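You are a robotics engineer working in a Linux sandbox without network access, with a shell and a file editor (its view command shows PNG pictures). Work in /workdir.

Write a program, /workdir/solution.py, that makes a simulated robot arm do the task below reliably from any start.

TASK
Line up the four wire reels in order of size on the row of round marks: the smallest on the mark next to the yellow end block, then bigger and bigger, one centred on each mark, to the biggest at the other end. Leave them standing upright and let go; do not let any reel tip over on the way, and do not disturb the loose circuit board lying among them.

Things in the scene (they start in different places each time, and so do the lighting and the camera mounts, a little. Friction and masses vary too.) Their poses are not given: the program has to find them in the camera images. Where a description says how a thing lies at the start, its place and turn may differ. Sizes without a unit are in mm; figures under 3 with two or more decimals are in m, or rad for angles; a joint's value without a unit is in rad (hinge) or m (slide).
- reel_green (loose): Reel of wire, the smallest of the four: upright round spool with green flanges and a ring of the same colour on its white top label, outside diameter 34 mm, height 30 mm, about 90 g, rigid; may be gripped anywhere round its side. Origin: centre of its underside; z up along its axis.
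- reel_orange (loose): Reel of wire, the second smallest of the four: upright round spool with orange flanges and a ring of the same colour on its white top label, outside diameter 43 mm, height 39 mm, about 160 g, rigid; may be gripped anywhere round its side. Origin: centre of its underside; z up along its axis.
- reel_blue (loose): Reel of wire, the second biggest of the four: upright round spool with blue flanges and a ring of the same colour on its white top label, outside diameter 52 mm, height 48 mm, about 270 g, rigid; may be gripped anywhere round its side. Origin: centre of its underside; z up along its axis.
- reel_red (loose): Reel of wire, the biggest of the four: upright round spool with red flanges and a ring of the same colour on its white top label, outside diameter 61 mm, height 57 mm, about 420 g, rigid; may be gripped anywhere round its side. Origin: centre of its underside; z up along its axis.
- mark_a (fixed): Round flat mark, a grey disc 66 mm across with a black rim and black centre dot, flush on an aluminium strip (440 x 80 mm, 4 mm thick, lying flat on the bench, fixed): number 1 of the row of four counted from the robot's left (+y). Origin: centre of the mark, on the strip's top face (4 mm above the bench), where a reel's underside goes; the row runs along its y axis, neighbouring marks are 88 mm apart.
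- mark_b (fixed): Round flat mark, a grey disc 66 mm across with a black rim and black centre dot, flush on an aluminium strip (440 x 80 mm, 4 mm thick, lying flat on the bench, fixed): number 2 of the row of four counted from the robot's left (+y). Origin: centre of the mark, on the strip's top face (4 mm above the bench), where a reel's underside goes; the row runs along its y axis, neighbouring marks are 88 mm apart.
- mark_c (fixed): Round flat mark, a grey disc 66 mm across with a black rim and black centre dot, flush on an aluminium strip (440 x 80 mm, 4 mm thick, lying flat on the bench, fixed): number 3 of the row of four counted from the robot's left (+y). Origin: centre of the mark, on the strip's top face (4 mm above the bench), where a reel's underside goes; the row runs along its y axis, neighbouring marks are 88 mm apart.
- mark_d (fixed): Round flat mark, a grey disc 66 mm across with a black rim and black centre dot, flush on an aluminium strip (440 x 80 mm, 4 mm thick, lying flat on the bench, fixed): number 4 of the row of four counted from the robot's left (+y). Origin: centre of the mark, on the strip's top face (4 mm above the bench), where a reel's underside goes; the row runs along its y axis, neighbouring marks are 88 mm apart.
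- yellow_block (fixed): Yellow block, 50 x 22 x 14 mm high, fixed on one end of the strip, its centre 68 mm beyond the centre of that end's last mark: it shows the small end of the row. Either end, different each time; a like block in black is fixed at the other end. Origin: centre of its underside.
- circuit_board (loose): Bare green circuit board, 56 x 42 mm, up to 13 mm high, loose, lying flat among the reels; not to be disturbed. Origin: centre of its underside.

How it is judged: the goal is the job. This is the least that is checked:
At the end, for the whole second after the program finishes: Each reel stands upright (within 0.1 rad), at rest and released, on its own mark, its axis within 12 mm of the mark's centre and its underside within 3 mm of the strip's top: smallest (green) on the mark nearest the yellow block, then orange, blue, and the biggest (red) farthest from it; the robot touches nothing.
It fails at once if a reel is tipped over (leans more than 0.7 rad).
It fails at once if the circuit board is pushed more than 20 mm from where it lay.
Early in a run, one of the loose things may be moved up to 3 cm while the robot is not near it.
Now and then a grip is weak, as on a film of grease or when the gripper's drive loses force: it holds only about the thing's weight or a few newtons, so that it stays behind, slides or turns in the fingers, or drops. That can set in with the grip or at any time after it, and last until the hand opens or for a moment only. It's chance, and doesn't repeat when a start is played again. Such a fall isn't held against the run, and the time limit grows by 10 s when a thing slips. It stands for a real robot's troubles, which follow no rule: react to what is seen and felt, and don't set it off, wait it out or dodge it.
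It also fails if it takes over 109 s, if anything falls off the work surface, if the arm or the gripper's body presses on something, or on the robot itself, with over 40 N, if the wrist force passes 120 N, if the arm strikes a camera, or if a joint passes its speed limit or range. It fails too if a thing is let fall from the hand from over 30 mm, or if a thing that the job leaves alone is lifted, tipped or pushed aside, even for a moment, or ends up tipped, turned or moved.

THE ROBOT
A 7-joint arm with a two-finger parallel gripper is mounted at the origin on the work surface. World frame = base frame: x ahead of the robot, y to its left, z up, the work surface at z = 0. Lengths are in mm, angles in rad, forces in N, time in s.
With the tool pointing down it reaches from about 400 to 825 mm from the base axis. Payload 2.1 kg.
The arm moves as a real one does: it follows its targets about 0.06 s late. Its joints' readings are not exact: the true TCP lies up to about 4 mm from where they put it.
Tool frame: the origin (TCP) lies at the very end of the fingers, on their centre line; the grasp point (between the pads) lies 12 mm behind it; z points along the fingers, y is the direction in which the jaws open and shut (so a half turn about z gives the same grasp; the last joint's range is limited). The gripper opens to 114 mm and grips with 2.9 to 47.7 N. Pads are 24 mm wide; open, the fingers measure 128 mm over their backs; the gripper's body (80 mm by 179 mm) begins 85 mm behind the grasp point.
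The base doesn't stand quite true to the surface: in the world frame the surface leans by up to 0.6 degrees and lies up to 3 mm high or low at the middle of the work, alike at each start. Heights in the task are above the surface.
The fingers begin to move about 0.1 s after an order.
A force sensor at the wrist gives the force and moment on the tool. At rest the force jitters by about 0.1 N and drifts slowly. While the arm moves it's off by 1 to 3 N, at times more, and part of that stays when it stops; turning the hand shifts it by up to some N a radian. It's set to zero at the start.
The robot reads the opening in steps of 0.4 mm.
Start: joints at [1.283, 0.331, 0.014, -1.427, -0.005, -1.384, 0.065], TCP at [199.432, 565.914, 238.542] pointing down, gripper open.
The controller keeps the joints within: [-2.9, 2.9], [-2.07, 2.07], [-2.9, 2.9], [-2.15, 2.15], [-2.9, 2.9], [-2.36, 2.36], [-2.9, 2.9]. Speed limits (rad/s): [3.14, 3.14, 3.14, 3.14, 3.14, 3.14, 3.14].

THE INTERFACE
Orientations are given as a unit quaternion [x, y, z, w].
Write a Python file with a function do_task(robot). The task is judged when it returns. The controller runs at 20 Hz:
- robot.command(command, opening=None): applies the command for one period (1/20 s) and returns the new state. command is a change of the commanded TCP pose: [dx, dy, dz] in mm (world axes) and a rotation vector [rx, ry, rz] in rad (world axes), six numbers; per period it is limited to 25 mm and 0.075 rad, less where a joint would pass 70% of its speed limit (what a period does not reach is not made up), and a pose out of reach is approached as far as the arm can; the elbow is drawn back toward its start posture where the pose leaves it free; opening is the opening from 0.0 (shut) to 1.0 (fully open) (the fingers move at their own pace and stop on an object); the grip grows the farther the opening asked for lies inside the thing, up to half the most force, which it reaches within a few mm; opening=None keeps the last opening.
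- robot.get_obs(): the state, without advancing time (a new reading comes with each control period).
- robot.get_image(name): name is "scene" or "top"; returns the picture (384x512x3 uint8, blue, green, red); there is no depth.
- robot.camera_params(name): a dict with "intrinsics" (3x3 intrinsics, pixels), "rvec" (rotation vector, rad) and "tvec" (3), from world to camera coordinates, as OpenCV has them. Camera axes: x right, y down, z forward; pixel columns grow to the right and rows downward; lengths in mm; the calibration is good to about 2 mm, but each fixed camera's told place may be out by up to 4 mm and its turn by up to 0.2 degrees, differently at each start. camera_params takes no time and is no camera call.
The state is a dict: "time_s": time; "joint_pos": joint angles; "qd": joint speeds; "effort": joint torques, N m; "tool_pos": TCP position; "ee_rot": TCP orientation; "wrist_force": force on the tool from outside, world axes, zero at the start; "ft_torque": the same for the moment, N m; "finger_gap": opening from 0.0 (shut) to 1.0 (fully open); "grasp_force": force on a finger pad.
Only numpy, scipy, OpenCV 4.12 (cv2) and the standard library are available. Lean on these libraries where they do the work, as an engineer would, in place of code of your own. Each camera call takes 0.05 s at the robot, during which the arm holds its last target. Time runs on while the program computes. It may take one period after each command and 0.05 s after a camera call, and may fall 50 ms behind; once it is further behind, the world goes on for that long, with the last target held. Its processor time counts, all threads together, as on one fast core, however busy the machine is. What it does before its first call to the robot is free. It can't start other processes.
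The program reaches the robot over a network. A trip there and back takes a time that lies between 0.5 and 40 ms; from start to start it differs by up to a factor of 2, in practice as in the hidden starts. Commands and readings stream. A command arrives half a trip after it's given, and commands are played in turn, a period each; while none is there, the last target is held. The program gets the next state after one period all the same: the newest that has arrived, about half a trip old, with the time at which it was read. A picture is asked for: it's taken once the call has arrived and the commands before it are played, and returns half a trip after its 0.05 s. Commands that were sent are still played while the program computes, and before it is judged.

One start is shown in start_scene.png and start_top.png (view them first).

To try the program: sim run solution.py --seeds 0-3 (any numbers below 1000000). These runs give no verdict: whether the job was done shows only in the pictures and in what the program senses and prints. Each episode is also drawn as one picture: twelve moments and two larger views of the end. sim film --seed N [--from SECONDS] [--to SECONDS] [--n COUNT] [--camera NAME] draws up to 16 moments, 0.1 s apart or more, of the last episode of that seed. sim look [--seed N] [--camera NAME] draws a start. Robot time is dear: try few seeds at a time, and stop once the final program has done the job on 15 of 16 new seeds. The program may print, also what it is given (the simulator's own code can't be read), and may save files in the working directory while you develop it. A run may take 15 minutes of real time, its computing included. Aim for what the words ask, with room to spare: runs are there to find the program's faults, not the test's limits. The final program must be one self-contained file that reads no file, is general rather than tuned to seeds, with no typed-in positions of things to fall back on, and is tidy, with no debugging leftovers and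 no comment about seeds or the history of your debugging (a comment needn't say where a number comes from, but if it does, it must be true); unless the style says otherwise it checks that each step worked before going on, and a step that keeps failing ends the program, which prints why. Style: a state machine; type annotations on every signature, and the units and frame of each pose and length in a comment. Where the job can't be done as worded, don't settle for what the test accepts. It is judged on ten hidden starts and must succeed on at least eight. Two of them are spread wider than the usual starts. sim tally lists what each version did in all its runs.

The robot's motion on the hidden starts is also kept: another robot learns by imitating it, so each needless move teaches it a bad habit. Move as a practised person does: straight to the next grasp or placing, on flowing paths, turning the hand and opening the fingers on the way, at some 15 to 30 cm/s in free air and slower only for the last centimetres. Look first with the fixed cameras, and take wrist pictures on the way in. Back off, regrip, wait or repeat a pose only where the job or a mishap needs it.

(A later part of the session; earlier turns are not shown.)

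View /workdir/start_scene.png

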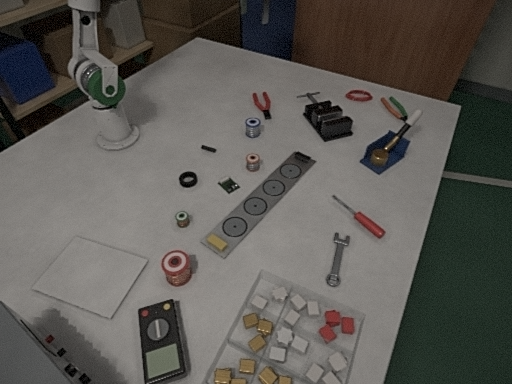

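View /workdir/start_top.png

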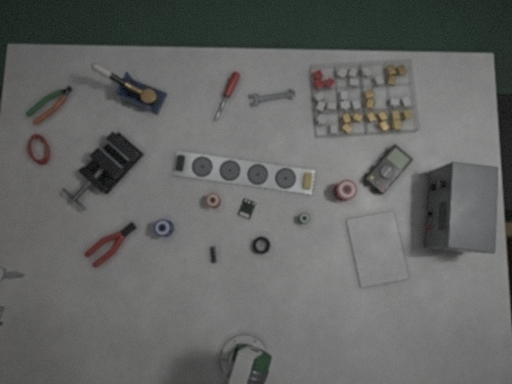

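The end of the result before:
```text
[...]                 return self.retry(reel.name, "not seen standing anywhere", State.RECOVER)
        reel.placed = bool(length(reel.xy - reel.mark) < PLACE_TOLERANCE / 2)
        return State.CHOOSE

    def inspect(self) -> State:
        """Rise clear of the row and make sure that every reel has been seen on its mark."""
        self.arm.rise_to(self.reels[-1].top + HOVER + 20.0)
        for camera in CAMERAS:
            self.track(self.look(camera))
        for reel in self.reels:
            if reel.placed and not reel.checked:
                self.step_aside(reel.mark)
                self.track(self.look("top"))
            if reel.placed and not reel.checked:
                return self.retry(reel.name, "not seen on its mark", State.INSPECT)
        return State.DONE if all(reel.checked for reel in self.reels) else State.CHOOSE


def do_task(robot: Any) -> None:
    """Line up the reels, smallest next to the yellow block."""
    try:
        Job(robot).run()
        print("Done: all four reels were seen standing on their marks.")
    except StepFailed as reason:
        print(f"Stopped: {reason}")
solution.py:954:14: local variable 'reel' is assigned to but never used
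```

```bash
cd /workdir; PYTHONPATH=dev python3 - <<'E'
from ed import *
R('''        bearing = heading(xy) + (0.5 if heading(arm.pose) > heading(xy) else -0.5)
''','''        bearing = min((heading(xy) + swing for swing in (-0.5, 0.5)),
                      key=lambda b: (abs(b) > 0.65 and abs(b), abs(b - heading(arm.pose))))
'''.replace("(abs(b) > 0.65 and abs(b), abs(b - heading(arm.pose)))","(max(abs(b), WORK_SECTOR), abs(b - heading(arm.pose)))"))
R("WRIST_RANGE = 2.5","WORK_SECTOR = 0.65  # rad either side of straight ahead: the arm keeps to it when stepping aside\nWRIST_RANGE = 2.5")
R('''        cramped = self.clutter.tall.at(reel.aim[None])[0] < reel.radius + 2 * FINGER_THICKNESS
''','')
R('''        on_the_spot = length(reel.aim - arm.pose[:2]) < 20.0
        route = choose_route(arm.pose[:2], reel.aim, reel.radius + FINGER_THICKNESS,
                             BLOCK_TOP if on_the_spot else CARRY_HEIGHT, self.others(), self.clutter)
''','''        least_z = BLOCK_TOP if length(reel.aim - arm.pose[:2]) < 20.0 else CARRY_HEIGHT
        route = choose_route(arm.pose[:2], reel.aim, reel.radius + FINGER_THICKNESS, least_z,
                             self.others(), self.clutter)
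        cramped = self.clutter.room(reel.aim) < reel.radius + 2 * FINGER_THICKNESS
''')
R('''            creep = np.interp(poses[:, 2] - rest_z, [4.0, 24.0], [TOUCH, 150.0])
''','''            creep = np.interp(poses[:, 2] - rest_z, [4.0, 24.0],
                              [TOUCH, GENTLE if cramped else 2 * GENTLE])
''')
R('''            overlap = reel.radius + 3.0 - self.clutter.tall.at(reel.mark[None])[0]
            reel.aim = reel.mark + np.clip(overlap, 0.0, 5.0) * self.clutter.away_from_tall(reel.mark)
''','''            overlap = np.clip(reel.radius + 3.0 - self.clutter.room(reel.mark), 0.0, 5.0)
            reel.aim = reel.mark + overlap * self.clutter.away_from_tall(reel.mark)
''')
R("    def away_from_tall(",'''    def room(self, xy: Array) -> float:
        """Distance (mm) from the world point xy (mm) to the nearest bulky thing."""
        return float(self.tall.at(xy[None])[0])

    def away_from_tall(''')
R('''        arm, reel = self.arm, self.reel
        arm.yield_upward(0.0)
        for _''','''        arm = self.arm
        arm.yield_upward(0.0)
        for _''')
B("    def retry(","    # Looking",'''    def count_failure(self, subject: str, problem: str) -> None:
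        """Report a failed step; end the job if the subject has failed too often."""
        self.failures[subject] += 1
        if self.failures[subject] >= MAX_TRIES:
            raise StepFailed(f"{subject}: {problem}, after {MAX_TRIES} tries")
        print(f"{self.arm.time:.1f} s, {subject}: {problem}; trying again")

    def retry(self, subject: str, problem: str, state: State) -> State:
        """Count a failed step and go on with `state`."""
        self.count_failure(subject, problem)
        return state

''')
R('''self.retry(reel.name, f"stands {error:.0f} mm off its mark", State.CHOOSE)''','''self.count_failure(reel.name, f"stands {error:.0f} mm off its mark")''')
R('''    try:
        Job(robot).run()
        print("Done: all four reels were seen standing on their marks.")
    except StepFailed as reason:
        print(f"Stopped: {reason}")
''','''    job = Job(robot)
    try:
        job.run()
    except StepFailed as reason:
        print(f"Stopped: {reason}")
        return
    offsets = ", ".join(f"{reel.name} {length(reel.xy - reel.mark):.1f}" for reel in job.reels)
    print(f"Done. Distance of each reel from its mark's centre (mm): {offsets}")
''')
R('''            self.move(timed(np.array([self.pose, [*self.pose[:2], z, self.pose[3]]]), lambda _: CRUISE))''','''            above = np.r_[self.pose[:2], z, self.pose[3]]
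            self.move(timed(np.array([self.pose, above]), lambda _: CRUISE))''')
R('"""Places (mm, world xy) within `half` of `centre` that look like this reel\'s top, best first."""','"""Scored places (mm, world xy) within `half` of `centre` like the reel\'s top, best first."""')
R('"""World rotation of the hand from straight down and zero yaw, at TCP x, y, z (mm) and yaw (rad).','"""World turn of the hand from straight down and zero yaw, at TCP x, y, z (mm) and yaw (rad).')
R('on either side of the reel in work; True once they are nearly there.','on either side of the reel in work; True once nearly there.')
W()
E
python3 -m pyflakes solution.py; awk 'length>100{print FNR}' solution.py; sim run solution.py --seeds 100-107
```

```text
seed 100: ran (22.86 s, 0.31 s of it while the program computed)
  peaks (forces smoothed over 0.04 s; joint_speed as a share of its limit): {'wrist_N': 9.61, 'joint_speed': 0.24}
  printed:
    Done. Distance of each reel from its mark's centre (mm): green 2.0, orange 4.1, blue 1.1, red 0.5
seed 101: ran (23.17 s, 0.25 s of it while the program computed)
  peaks (forces smoothed over 0.04 s; joint_speed as a share of its limit): {'wrist_N': 9.78, 'joint_speed': 0.4}
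  printed:
    Done. Distance of each reel from its mark's centre (mm): green 5.8, orange 1.3, blue 1.2, red 0.7
seed 102: ran (23.28 s, 0.27 s of it while the program computed)
  peaks (forces smoothed over 0.04 s; joint_speed as a share of its limit): {'wrist_N': 7.43, 'joint_speed': 0.28}
  printed:
    Done. Distance of each reel from its mark's centre (mm): green 7.9, orange 0.4, blue 2.0, red 4.4
seed 103: ran (23.99 s, 0.25 s of it while the program computed)
  peaks (forces smoothed over 0.04 s; joint_speed as a share of its limit): {'wrist_N': 8.73, 'joint_speed': 0.37}
  printed:
    Done. Distance of each reel from its mark's centre (mm): green 1.2, orange 1.2, blue 1.1, red 1.1
seed 104: ran (23.07 s, 0.29 s of it while the program computed)
  peaks (forces smoothed over 0.04 s; joint_speed as a share of its limit): {'wrist_N': 9.13, 'joint_speed': 0.22}
  printed:
    Done. Distance of each reel from its mark's centre (mm): green 0.7, orange 0.7, blue 0.7, red 4.8
seed 105: ran (23.56 s, 0.29 s of it while the program computed)
  peaks (forces smoothed over 0.04 s; joint_speed as a share of its limit): {'wrist_N': 7.34, 'joint_speed': 0.23}
  printed:
    Done. Distance of each reel from its mark's centre (mm): green 1.6, orange 3.0, blue 0.4, red 2.2
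seed 106: ran (24.57 s, 0.32 s of it while the program computed)
  peaks (forces smoothed over 0.04 s; joint_speed as a share of its limit): {'wrist_N': 9.51, 'joint_speed': 0.24}
  printed:
    Done. Distance of each reel from its mark's centre (mm): green 2.6, orange 1.2, blue 0.9, red 3.3
seed 107: ran (25.9 s, 0.27 s of it while the program computed)
  peaks (forces smoothed over 0.04 s; joint_speed as a share of its limit): {'wrist_N': 9.23, 'joint_speed': 0.22}
  printed:
    14.5 s, orange: the grip gave way; trying again
    Done. Distance of each reel from its mark's centre (mm): green 7.2, orange 1.7, blue 2.9, red 1.3
seed 100 drawn, picture: /workdir/pics/film_40_100.png
seed 101 drawn, picture: /workdir/pics/film_40_101.png
seed 102 drawn, picture: /workdir/pics/film_40_102.png
seed 103 drawn, picture: /workdir/pics/film_40_103.png
seed 104 drawn, picture: /workdir/pics/film_40_104.png
seed 105 drawn, picture: /workdir/pics/film_40_105.png
seed 106 drawn, picture: /workdir/pics/film_40_106.png
seed 107 drawn, picture: /workdir/pics/film_40_107.png
8 run
```

```bash
cd /workdir; cat > dev/ends.py <<'E'
import cv2,glob,sys,numpy as np
ims=[]
for s in range(int(sys.argv[1]),int(sys.argv[2])+1):
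    im=cv2.imread(sorted(glob.glob(f'/workdir/pics/film_*_{s}.png'))[-1])[675:]
    c=cv2.convertScaleAbs(cv2.resize(im[110:360,780:1040],None,fx=1.8,fy=1.8,interpolation=cv2.INTER_CUBIC),alpha=1.4)
    cv2.putText(c,str(s),(5,25),0,.8,(0,255,255),2);ims.append(c)
cv2.imwrite('/workdir/dev/m.png',np.vstack([np.hstack(ims[i:i+4]) for i in range(0,len(ims),4)]))
E
python3 dev/ends.py 100 107; sim tally | tail -2
```

View /workdir/dev/m.png

```text
version 9, dev/runi.py: 2 runs, on seeds 13-14; peak wrist force 8 N, highest fall 15 mm, largest shift of a thing to be left alone 0 mm
version 10, solution.py as it stands: 8 runs, on seeds 100-107; peak wrist force 10 N, highest fall 0 mm, largest shift of a thing to be left alone 0 mm
```

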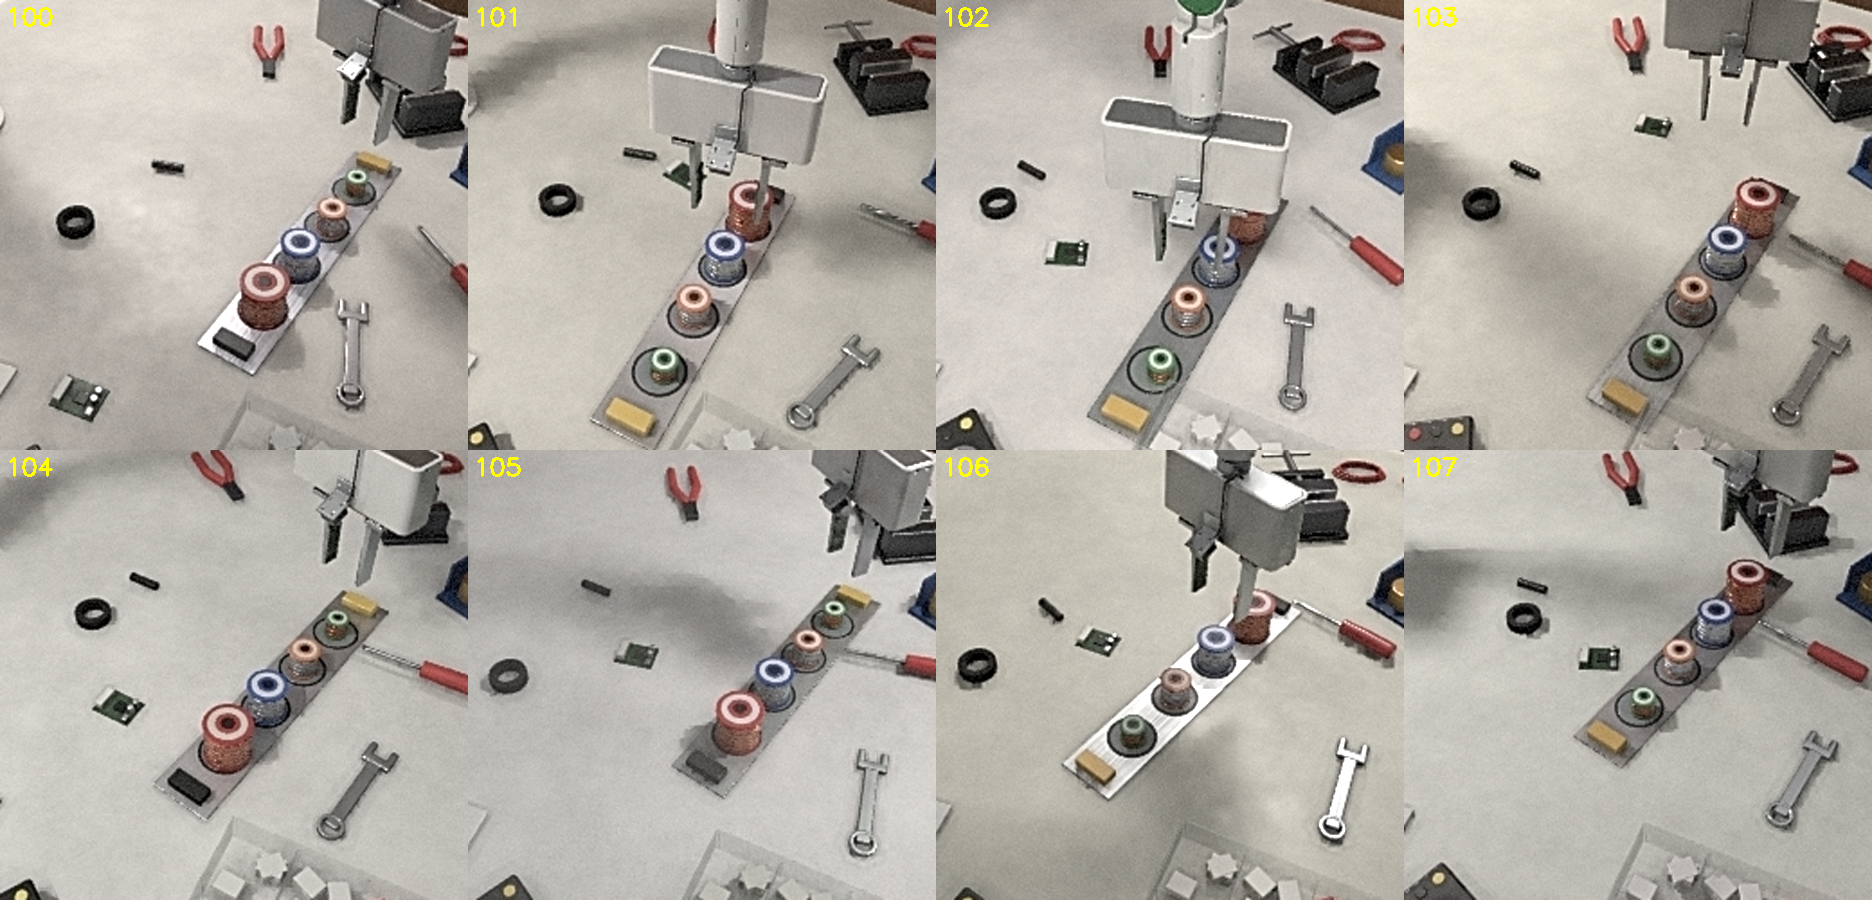

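```bash
cd /workdir; cat solution.py dev/tail.py > dev/run.py; sim run dev/run.py --seeds 102 | grep -v drawn;  sim run dev/run.py --seeds 107 | grep -v drawn; cd dev; python3 - <<'E'
import pickle,glob,numpy as np
np.set_printoptions(precision=1,suppress=True)
for f in sorted(glob.glob('log_*'))[-2:]:
    d=pickle.load(open(f,'rb'));lg=d['log'];print(d['shifts'])
    for a,b in zip(lg,lg[1:]):
        if (a[0],b[0]) in(('grasp','carry'),('carry','release')): print(' ',a[0],a[1],a[2],'%.2f'%a[2][3],a[4]['tool_pos']-a[2][:3])
E
```

```text
seed 102: ran (25.12 s, 0.3 s of it while the program computed)
  peaks (forces smoothed over 0.04 s; joint_speed as a share of its limit): {'wrist_N': 7.42, 'joint_speed': 0.28}
  printed:
      seen green top [ 7.8 -0.7]
      seen red scene [4.3 2.9]
      seen green top [ 7.9 -0.6]
      seen blue scene [ 2.6 -0.6]
      seen green top [ 7.8 -0.8]
      seen orange scene [-0.   0.4]
    DONE 21.85
      AUDIT [array([ 7.8, -0.7]), array([-0.3, -0.2]), array([ 1.8, -1.1]), array([2.9, 3.2])] board (array([444. , -79.8]), array([444.1, -79.8])) bias [5.4 3.2]
      max|q| [1.3 0.6 0.2 2.1 0.1 1.4 2.4] log 39905
1 run
seed 107: ran (26.72 s, 0.3 s of it while the program computed)
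  peaks (forces smoothed over 0.04 s; joint_speed as a share of its limit): {'wrist_N': 8.04, 'joint_speed': 0.22}
  printed:
      seen green scene [7.2 0.5]
      seen green top [ 6.7 -0.9]
      seen green scene [7.2 0.6]
      seen green scene [7.2 0.5]
      seen blue scene [ 2.9 -0.7]
      seen green top [ 6.5 -0.9]
      seen green scene [7.1 0.6]
      seen green scene [7.2 0.5]
      seen orange scene [1.3 1.2]
      seen green top [ 6.7 -0.9]
      seen green scene [7.2 0.6]
      seen green top [ 6.7 -0.9]
      seen red top [-1.   1.2]
      seen green scene [7.2 0.5]
    DONE 23.3833
      AUDIT [array([ 6.6, -0.8]), array([0.2, 0.6]), array([ 1.6, -0.1]), array([-1.4,  1. ])] board (array([489. ,   8.1]), array([489.,   8.])) bias [ 6.9 -2.4]
      max|q| [1.3 0.6 0.2 2.  0.1 1.4 1.7] log 67913
1 run
{'top': array([-3. , -1.3]), 'scene': array([4.5, 1.9])}
  grasp green [546.3 268.8  14.   -0.1] -0.08 [ 0.4 -1.3  1.5]
  carry green [ 642.6 -182.8   23.6    0.5] 0.53 [ 2.1 -0.3 -0.1]
  grasp red [ 515.5 -175.6   33.     0.5] 0.53 [ 0.8 -1.3  1. ]
  carry red [633.6  81.   35.7   0.5] 0.53 [ 1.3 -1.9 -0.1]
  grasp blue [504.9 210.3  24.    0.5] 0.53 [-2.8 -3.1 -0.3]
  carry blue [636.6  -6.9  29.7   0.5] 0.53 [-1.9 -3.4 -0.1]
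  grasp orange [448.3  -4.8  15.    0.3] 0.27 [-3.8 -4.3  0.4]
  carry orange [639.6 -94.9  20.    0.3] 0.27 [-3.5 -4.3 -0. ]
{'top': array([1. , 0.1]), 'scene': array([-1.4, -0.1])}
  grasp green [427.8 327.5  14.   -0.3] -0.34 [ 0.3 -1.3  1.6]
  carry green [580.5 -47.8  22.9  -0.3] -0.34 [ 0.5 -0.2 -0.1]
  grasp blue [ 444.6 -249.2   24.    -0.3] -0.34 [-4.7  1.   0.2]
  carry blue [608.1 126.   25.   -0.3] -0.34 [-3.5  0.3 -0.1]
  grasp orange [478.2 125.9  15.   -0.3] -0.34 [-5.8  1.2  0.6]
  carry orange [594.3  39.1  20.3  -0.3] -0.34 [-5.1  1.9 -0.1]
  grasp red [ 534.8 -218.1   33.    -0.3] -0.34 [-6.   1.3 -0.6]
  carry red [621.9 212.9  32.7  -0.3] -0.34 [-5.9  1.6 -0.1]
```

```bash
cd /workdir; PYTHONPATH=dev python3 - <<'E'
from ed import *
R("BIAS_GAIN = 0.7","USUAL_BIAS = (3.0, -0.5)  # mm, world xy: this cell's average offset from arm to cameras\nBIAS_GAIN = 0.7")
R("self.best_bias = np.zeros(2)  #","self.best_bias = np.array(USUAL_BIAS)  #")
W()
E
python3 -m pyflakes solution.py; sim run solution.py --seeds 200-207 | grep -v -e drawn -e printed; python3 dev/ends.py 200 207
```

View /workdir/dev/m.png

```text
seed 200: ran (24.92 s, 0.34 s of it while the program computed)
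  peaks (forces smoothed over 0.04 s; joint_speed as a share of its limit): {'wrist_N': 7.84, 'joint_speed': 0.24}
    Done. Distance of each reel from its mark's centre (mm): green 0.9, orange 1.7, blue 0.5, red 0.5
seed 201: ran (27.51 s, 0.3 s of it while the program computed)
  peaks (forces smoothed over 0.04 s; joint_speed as a share of its limit): {'wrist_N': 7.9, 'joint_speed': 0.27}
    14.1 s, red: slipped from the fingers; trying again
    Done. Distance of each reel from its mark's centre (mm): green 0.6, orange 1.5, blue 1.2, red 0.5
seed 202: ran (28.17 s, 0.31 s of it while the program computed)
  peaks (forces smoothed over 0.04 s; joint_speed as a share of its limit): {'wrist_N': 9.47, 'joint_speed': 0.36}
    4.0 s, red: slipped from the fingers; trying again
    Done. Distance of each reel from its mark's centre (mm): green 2.1, orange 0.5, blue 1.1, red 7.0
seed 203: ran (22.46 s, 0.23 s of it while the program computed)
  peaks (forces smoothed over 0.04 s; joint_speed as a share of its limit): {'wrist_N': 8.04, 'joint_speed': 0.23}
    Done. Distance of each reel from its mark's centre (mm): green 2.5, orange 1.3, blue 3.1, red 2.5
seed 204: ran (23.37 s, 0.18 s of it while the program computed)
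  peaks (forces smoothed over 0.04 s; joint_speed as a share of its limit): {'wrist_N': 9.52, 'joint_speed': 0.23}
    Done. Distance of each reel from its mark's centre (mm): green 1.2, orange 0.6, blue 0.6, red 3.1
seed 205: ran (23.27 s, 0.23 s of it while the program computed)
  peaks (forces smoothed over 0.04 s; joint_speed as a share of its limit): {'wrist_N': 9.17, 'joint_speed': 0.21}
    Done. Distance of each reel from its mark's centre (mm): green 1.1, orange 1.5, blue 1.2, red 2.1
seed 206: ran (22.26 s, 0.29 s of it while the program computed)
  peaks (forces smoothed over 0.04 s; joint_speed as a share of its limit): {'wrist_N': 8.67, 'joint_speed': 0.42}
    Done. Distance of each reel from its mark's centre (mm): green 2.9, orange 0.7, blue 1.9, red 0.8
seed 207: ran (25.21 s, 0.29 s of it while the program computed)
  peaks (forces smoothed over 0.04 s; joint_speed as a share of its limit): {'wrist_N': 8.81, 'joint_speed': 0.32}
    Done. Distance of each reel from its mark's centre (mm): green 1.9, orange 2.3, blue 1.3, red 2.2
8 run
```

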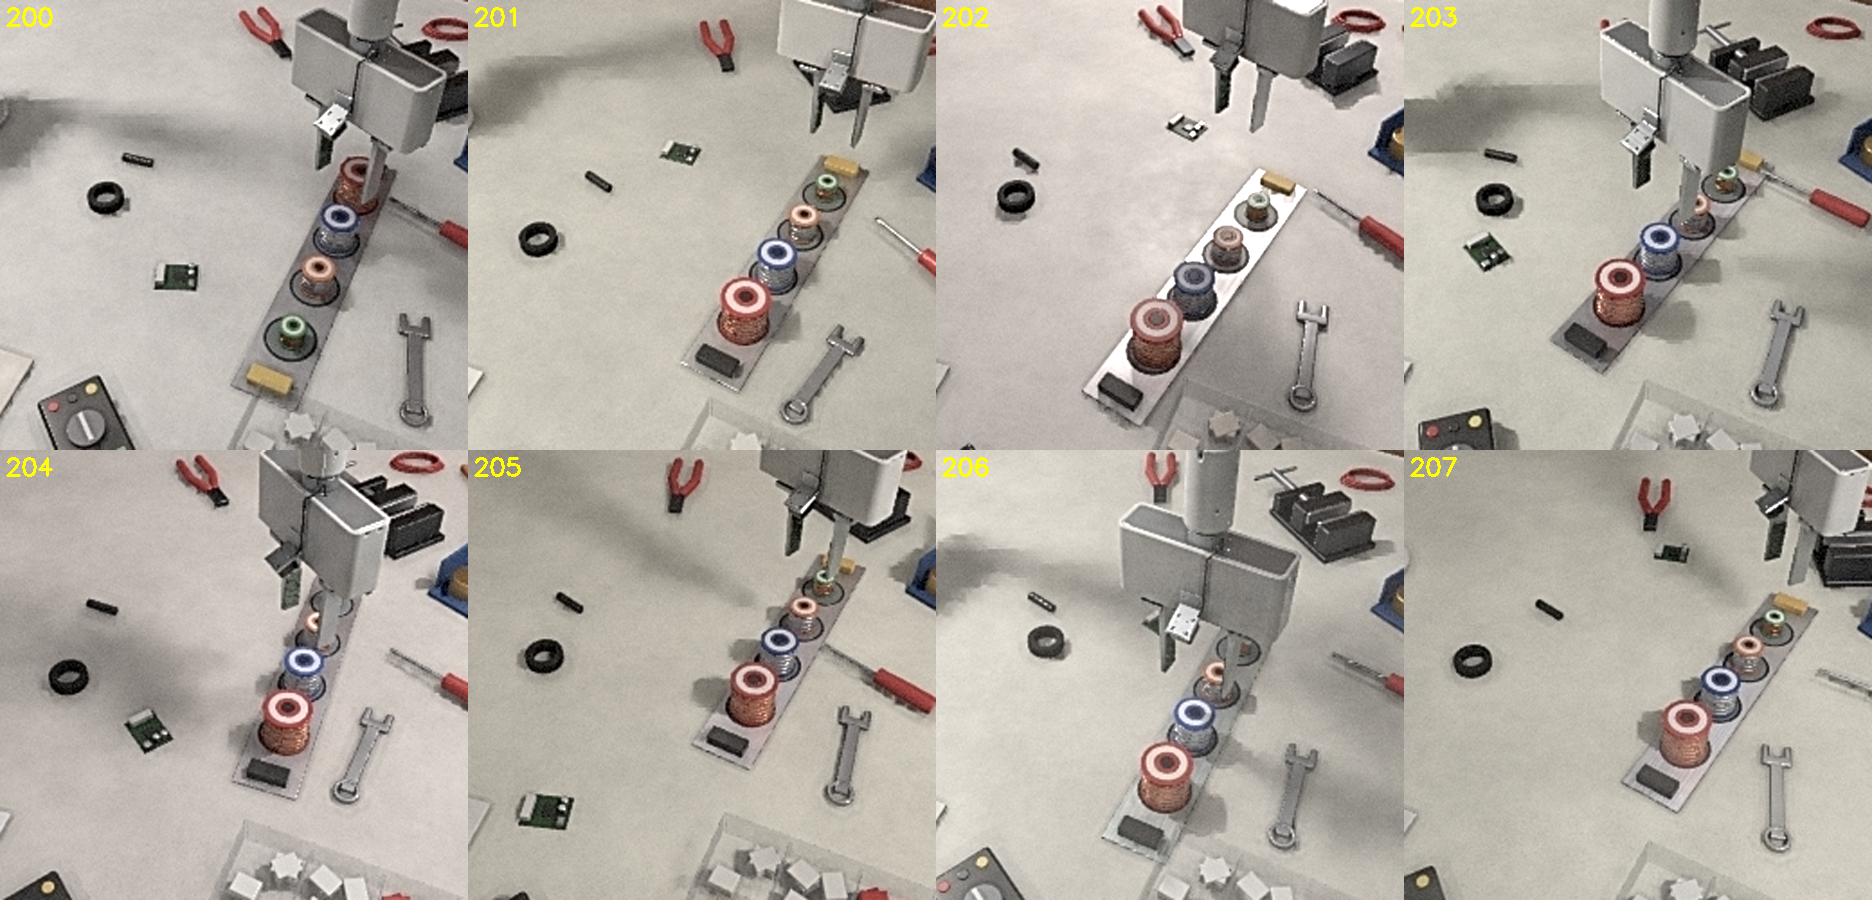

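```bash
cd /workdir; sim run solution.py --seeds 208-215 | grep -v -e drawn -e printed; python3 dev/ends.py 208 215; sim tally | tail -7
```

View /workdir/dev/m.png

```text
seed 208: ran (27.17 s, 0.3 s of it while the program computed)
  peaks (forces smoothed over 0.04 s; joint_speed as a share of its limit): {'wrist_N': 10.58, 'joint_speed': 0.22}
    4.1 s, orange: slipped from the fingers; trying again
    16.3 s, green: the grip gave way; trying again
    Done. Distance of each reel from its mark's centre (mm): green 1.2, orange 1.9, blue 0.6, red 0.8
seed 209: ran (23.73 s, 0.3 s of it while the program computed)
  peaks (forces smoothed over 0.04 s; joint_speed as a share of its limit): {'wrist_N': 12.43, 'joint_speed': 0.43}
    Done. Distance of each reel from its mark's centre (mm): green 0.2, orange 1.5, blue 1.2, red 1.1
seed 210: ran (24.34 s, 0.29 s of it while the program computed)
  peaks (forces smoothed over 0.04 s; joint_speed as a share of its limit): {'wrist_N': 9.7, 'joint_speed': 0.27}
    Done. Distance of each reel from its mark's centre (mm): green 0.7, orange 1.3, blue 0.1, red 2.5
seed 211: ran (23.82 s, 0.3 s of it while the program computed)
  peaks (forces smoothed over 0.04 s; joint_speed as a share of its limit): {'wrist_N': 9.74, 'joint_speed': 0.25}
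    Done. Distance of each reel from its mark's centre (mm): green 4.2, orange 1.1, blue 1.5, red 0.9
seed 212: ran (22.47 s, 0.29 s of it while the program computed)
  peaks (forces smoothed over 0.04 s; joint_speed as a share of its limit): {'wrist_N': 10.5, 'joint_speed': 0.22}
    Done. Distance of each reel from its mark's centre (mm): green 1.3, orange 2.2, blue 1.5, red 1.3
seed 213: ran (22.83 s, 0.29 s of it while the program computed)
  peaks (forces smoothed over 0.04 s; joint_speed as a share of its limit): {'wrist_N': 8.27, 'joint_speed': 0.24}
    Done. Distance of each reel from its mark's centre (mm): green 2.5, orange 0.4, blue 2.5, red 4.2
seed 214: ran (27.05 s, 0.29 s of it while the program computed)
  peaks (forces smoothed over 0.04 s; joint_speed as a share of its limit): {'wrist_N': 9.85, 'joint_speed': 0.43}
    17.9 s, green: the grip gave way; trying again
    Done. Distance of each reel from its mark's centre (mm): green 0.7, orange 1.9, blue 2.5, red 2.4
seed 215: ran (22.34 s, 0.3 s of it while the program computed)
  peaks (forces smoothed over 0.04 s; joint_speed as a share of its limit): {'wrist_N': 10.97, 'joint_speed': 0.25}
    Done. Distance of each reel from its mark's centre (mm): green 1.6, orange 0.9, blue 0.9, red 0.7
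8 run
version 6, dev/runi.py: 2 runs, on seeds 5-6; peak wrist force 29 N, highest fall 0 mm, largest shift of a thing to be left alone 0 mm
version 7, dev/runi.py: 1 runs, on seeds 6; peak wrist force 9 N, highest fall 0 mm, largest shift of a thing to be left alone 0 mm
version 8, dev/run.py: 6 runs, on seeds 7-12; peak wrist force 11 N, highest fall 0 mm, largest shift of a thing to be left alone 0 mm
version 9, dev/runi.py: 2 runs, on seeds 13-14; peak wrist force 8 N, highest fall 15 mm, largest shift of a thing to be left alone 0 mm
version 10, solution.py: 8 runs, on seeds 100-107; peak wrist force 10 N, highest fall 0 mm, largest shift of a thing to be left alone 0 mm
version 11, dev/run.py: 2 runs, on seeds 102,107; peak wrist force 8 N, highest fall 0 mm, largest shift of a thing to be left alone 0 mm
version 12, solution.py as it stands: 16 runs, on seeds 200-215; peak wrist force 12 N, highest fall 2 mm, largest shift of a thing to be left alone 0 mm
```

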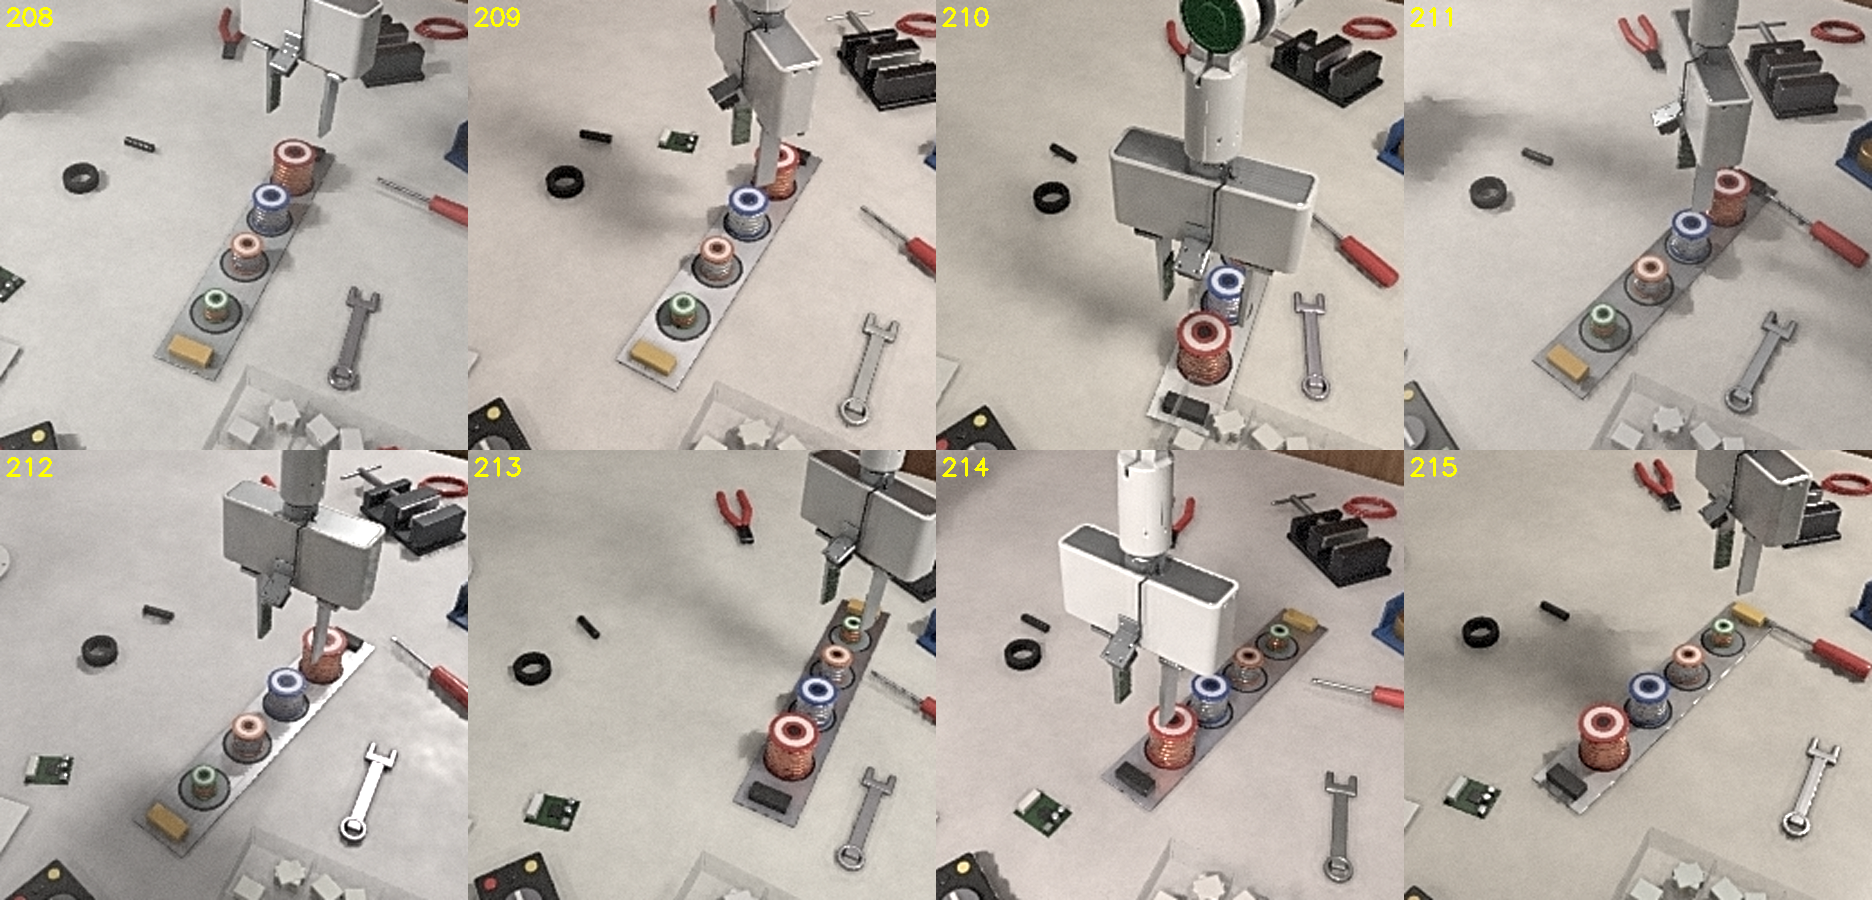

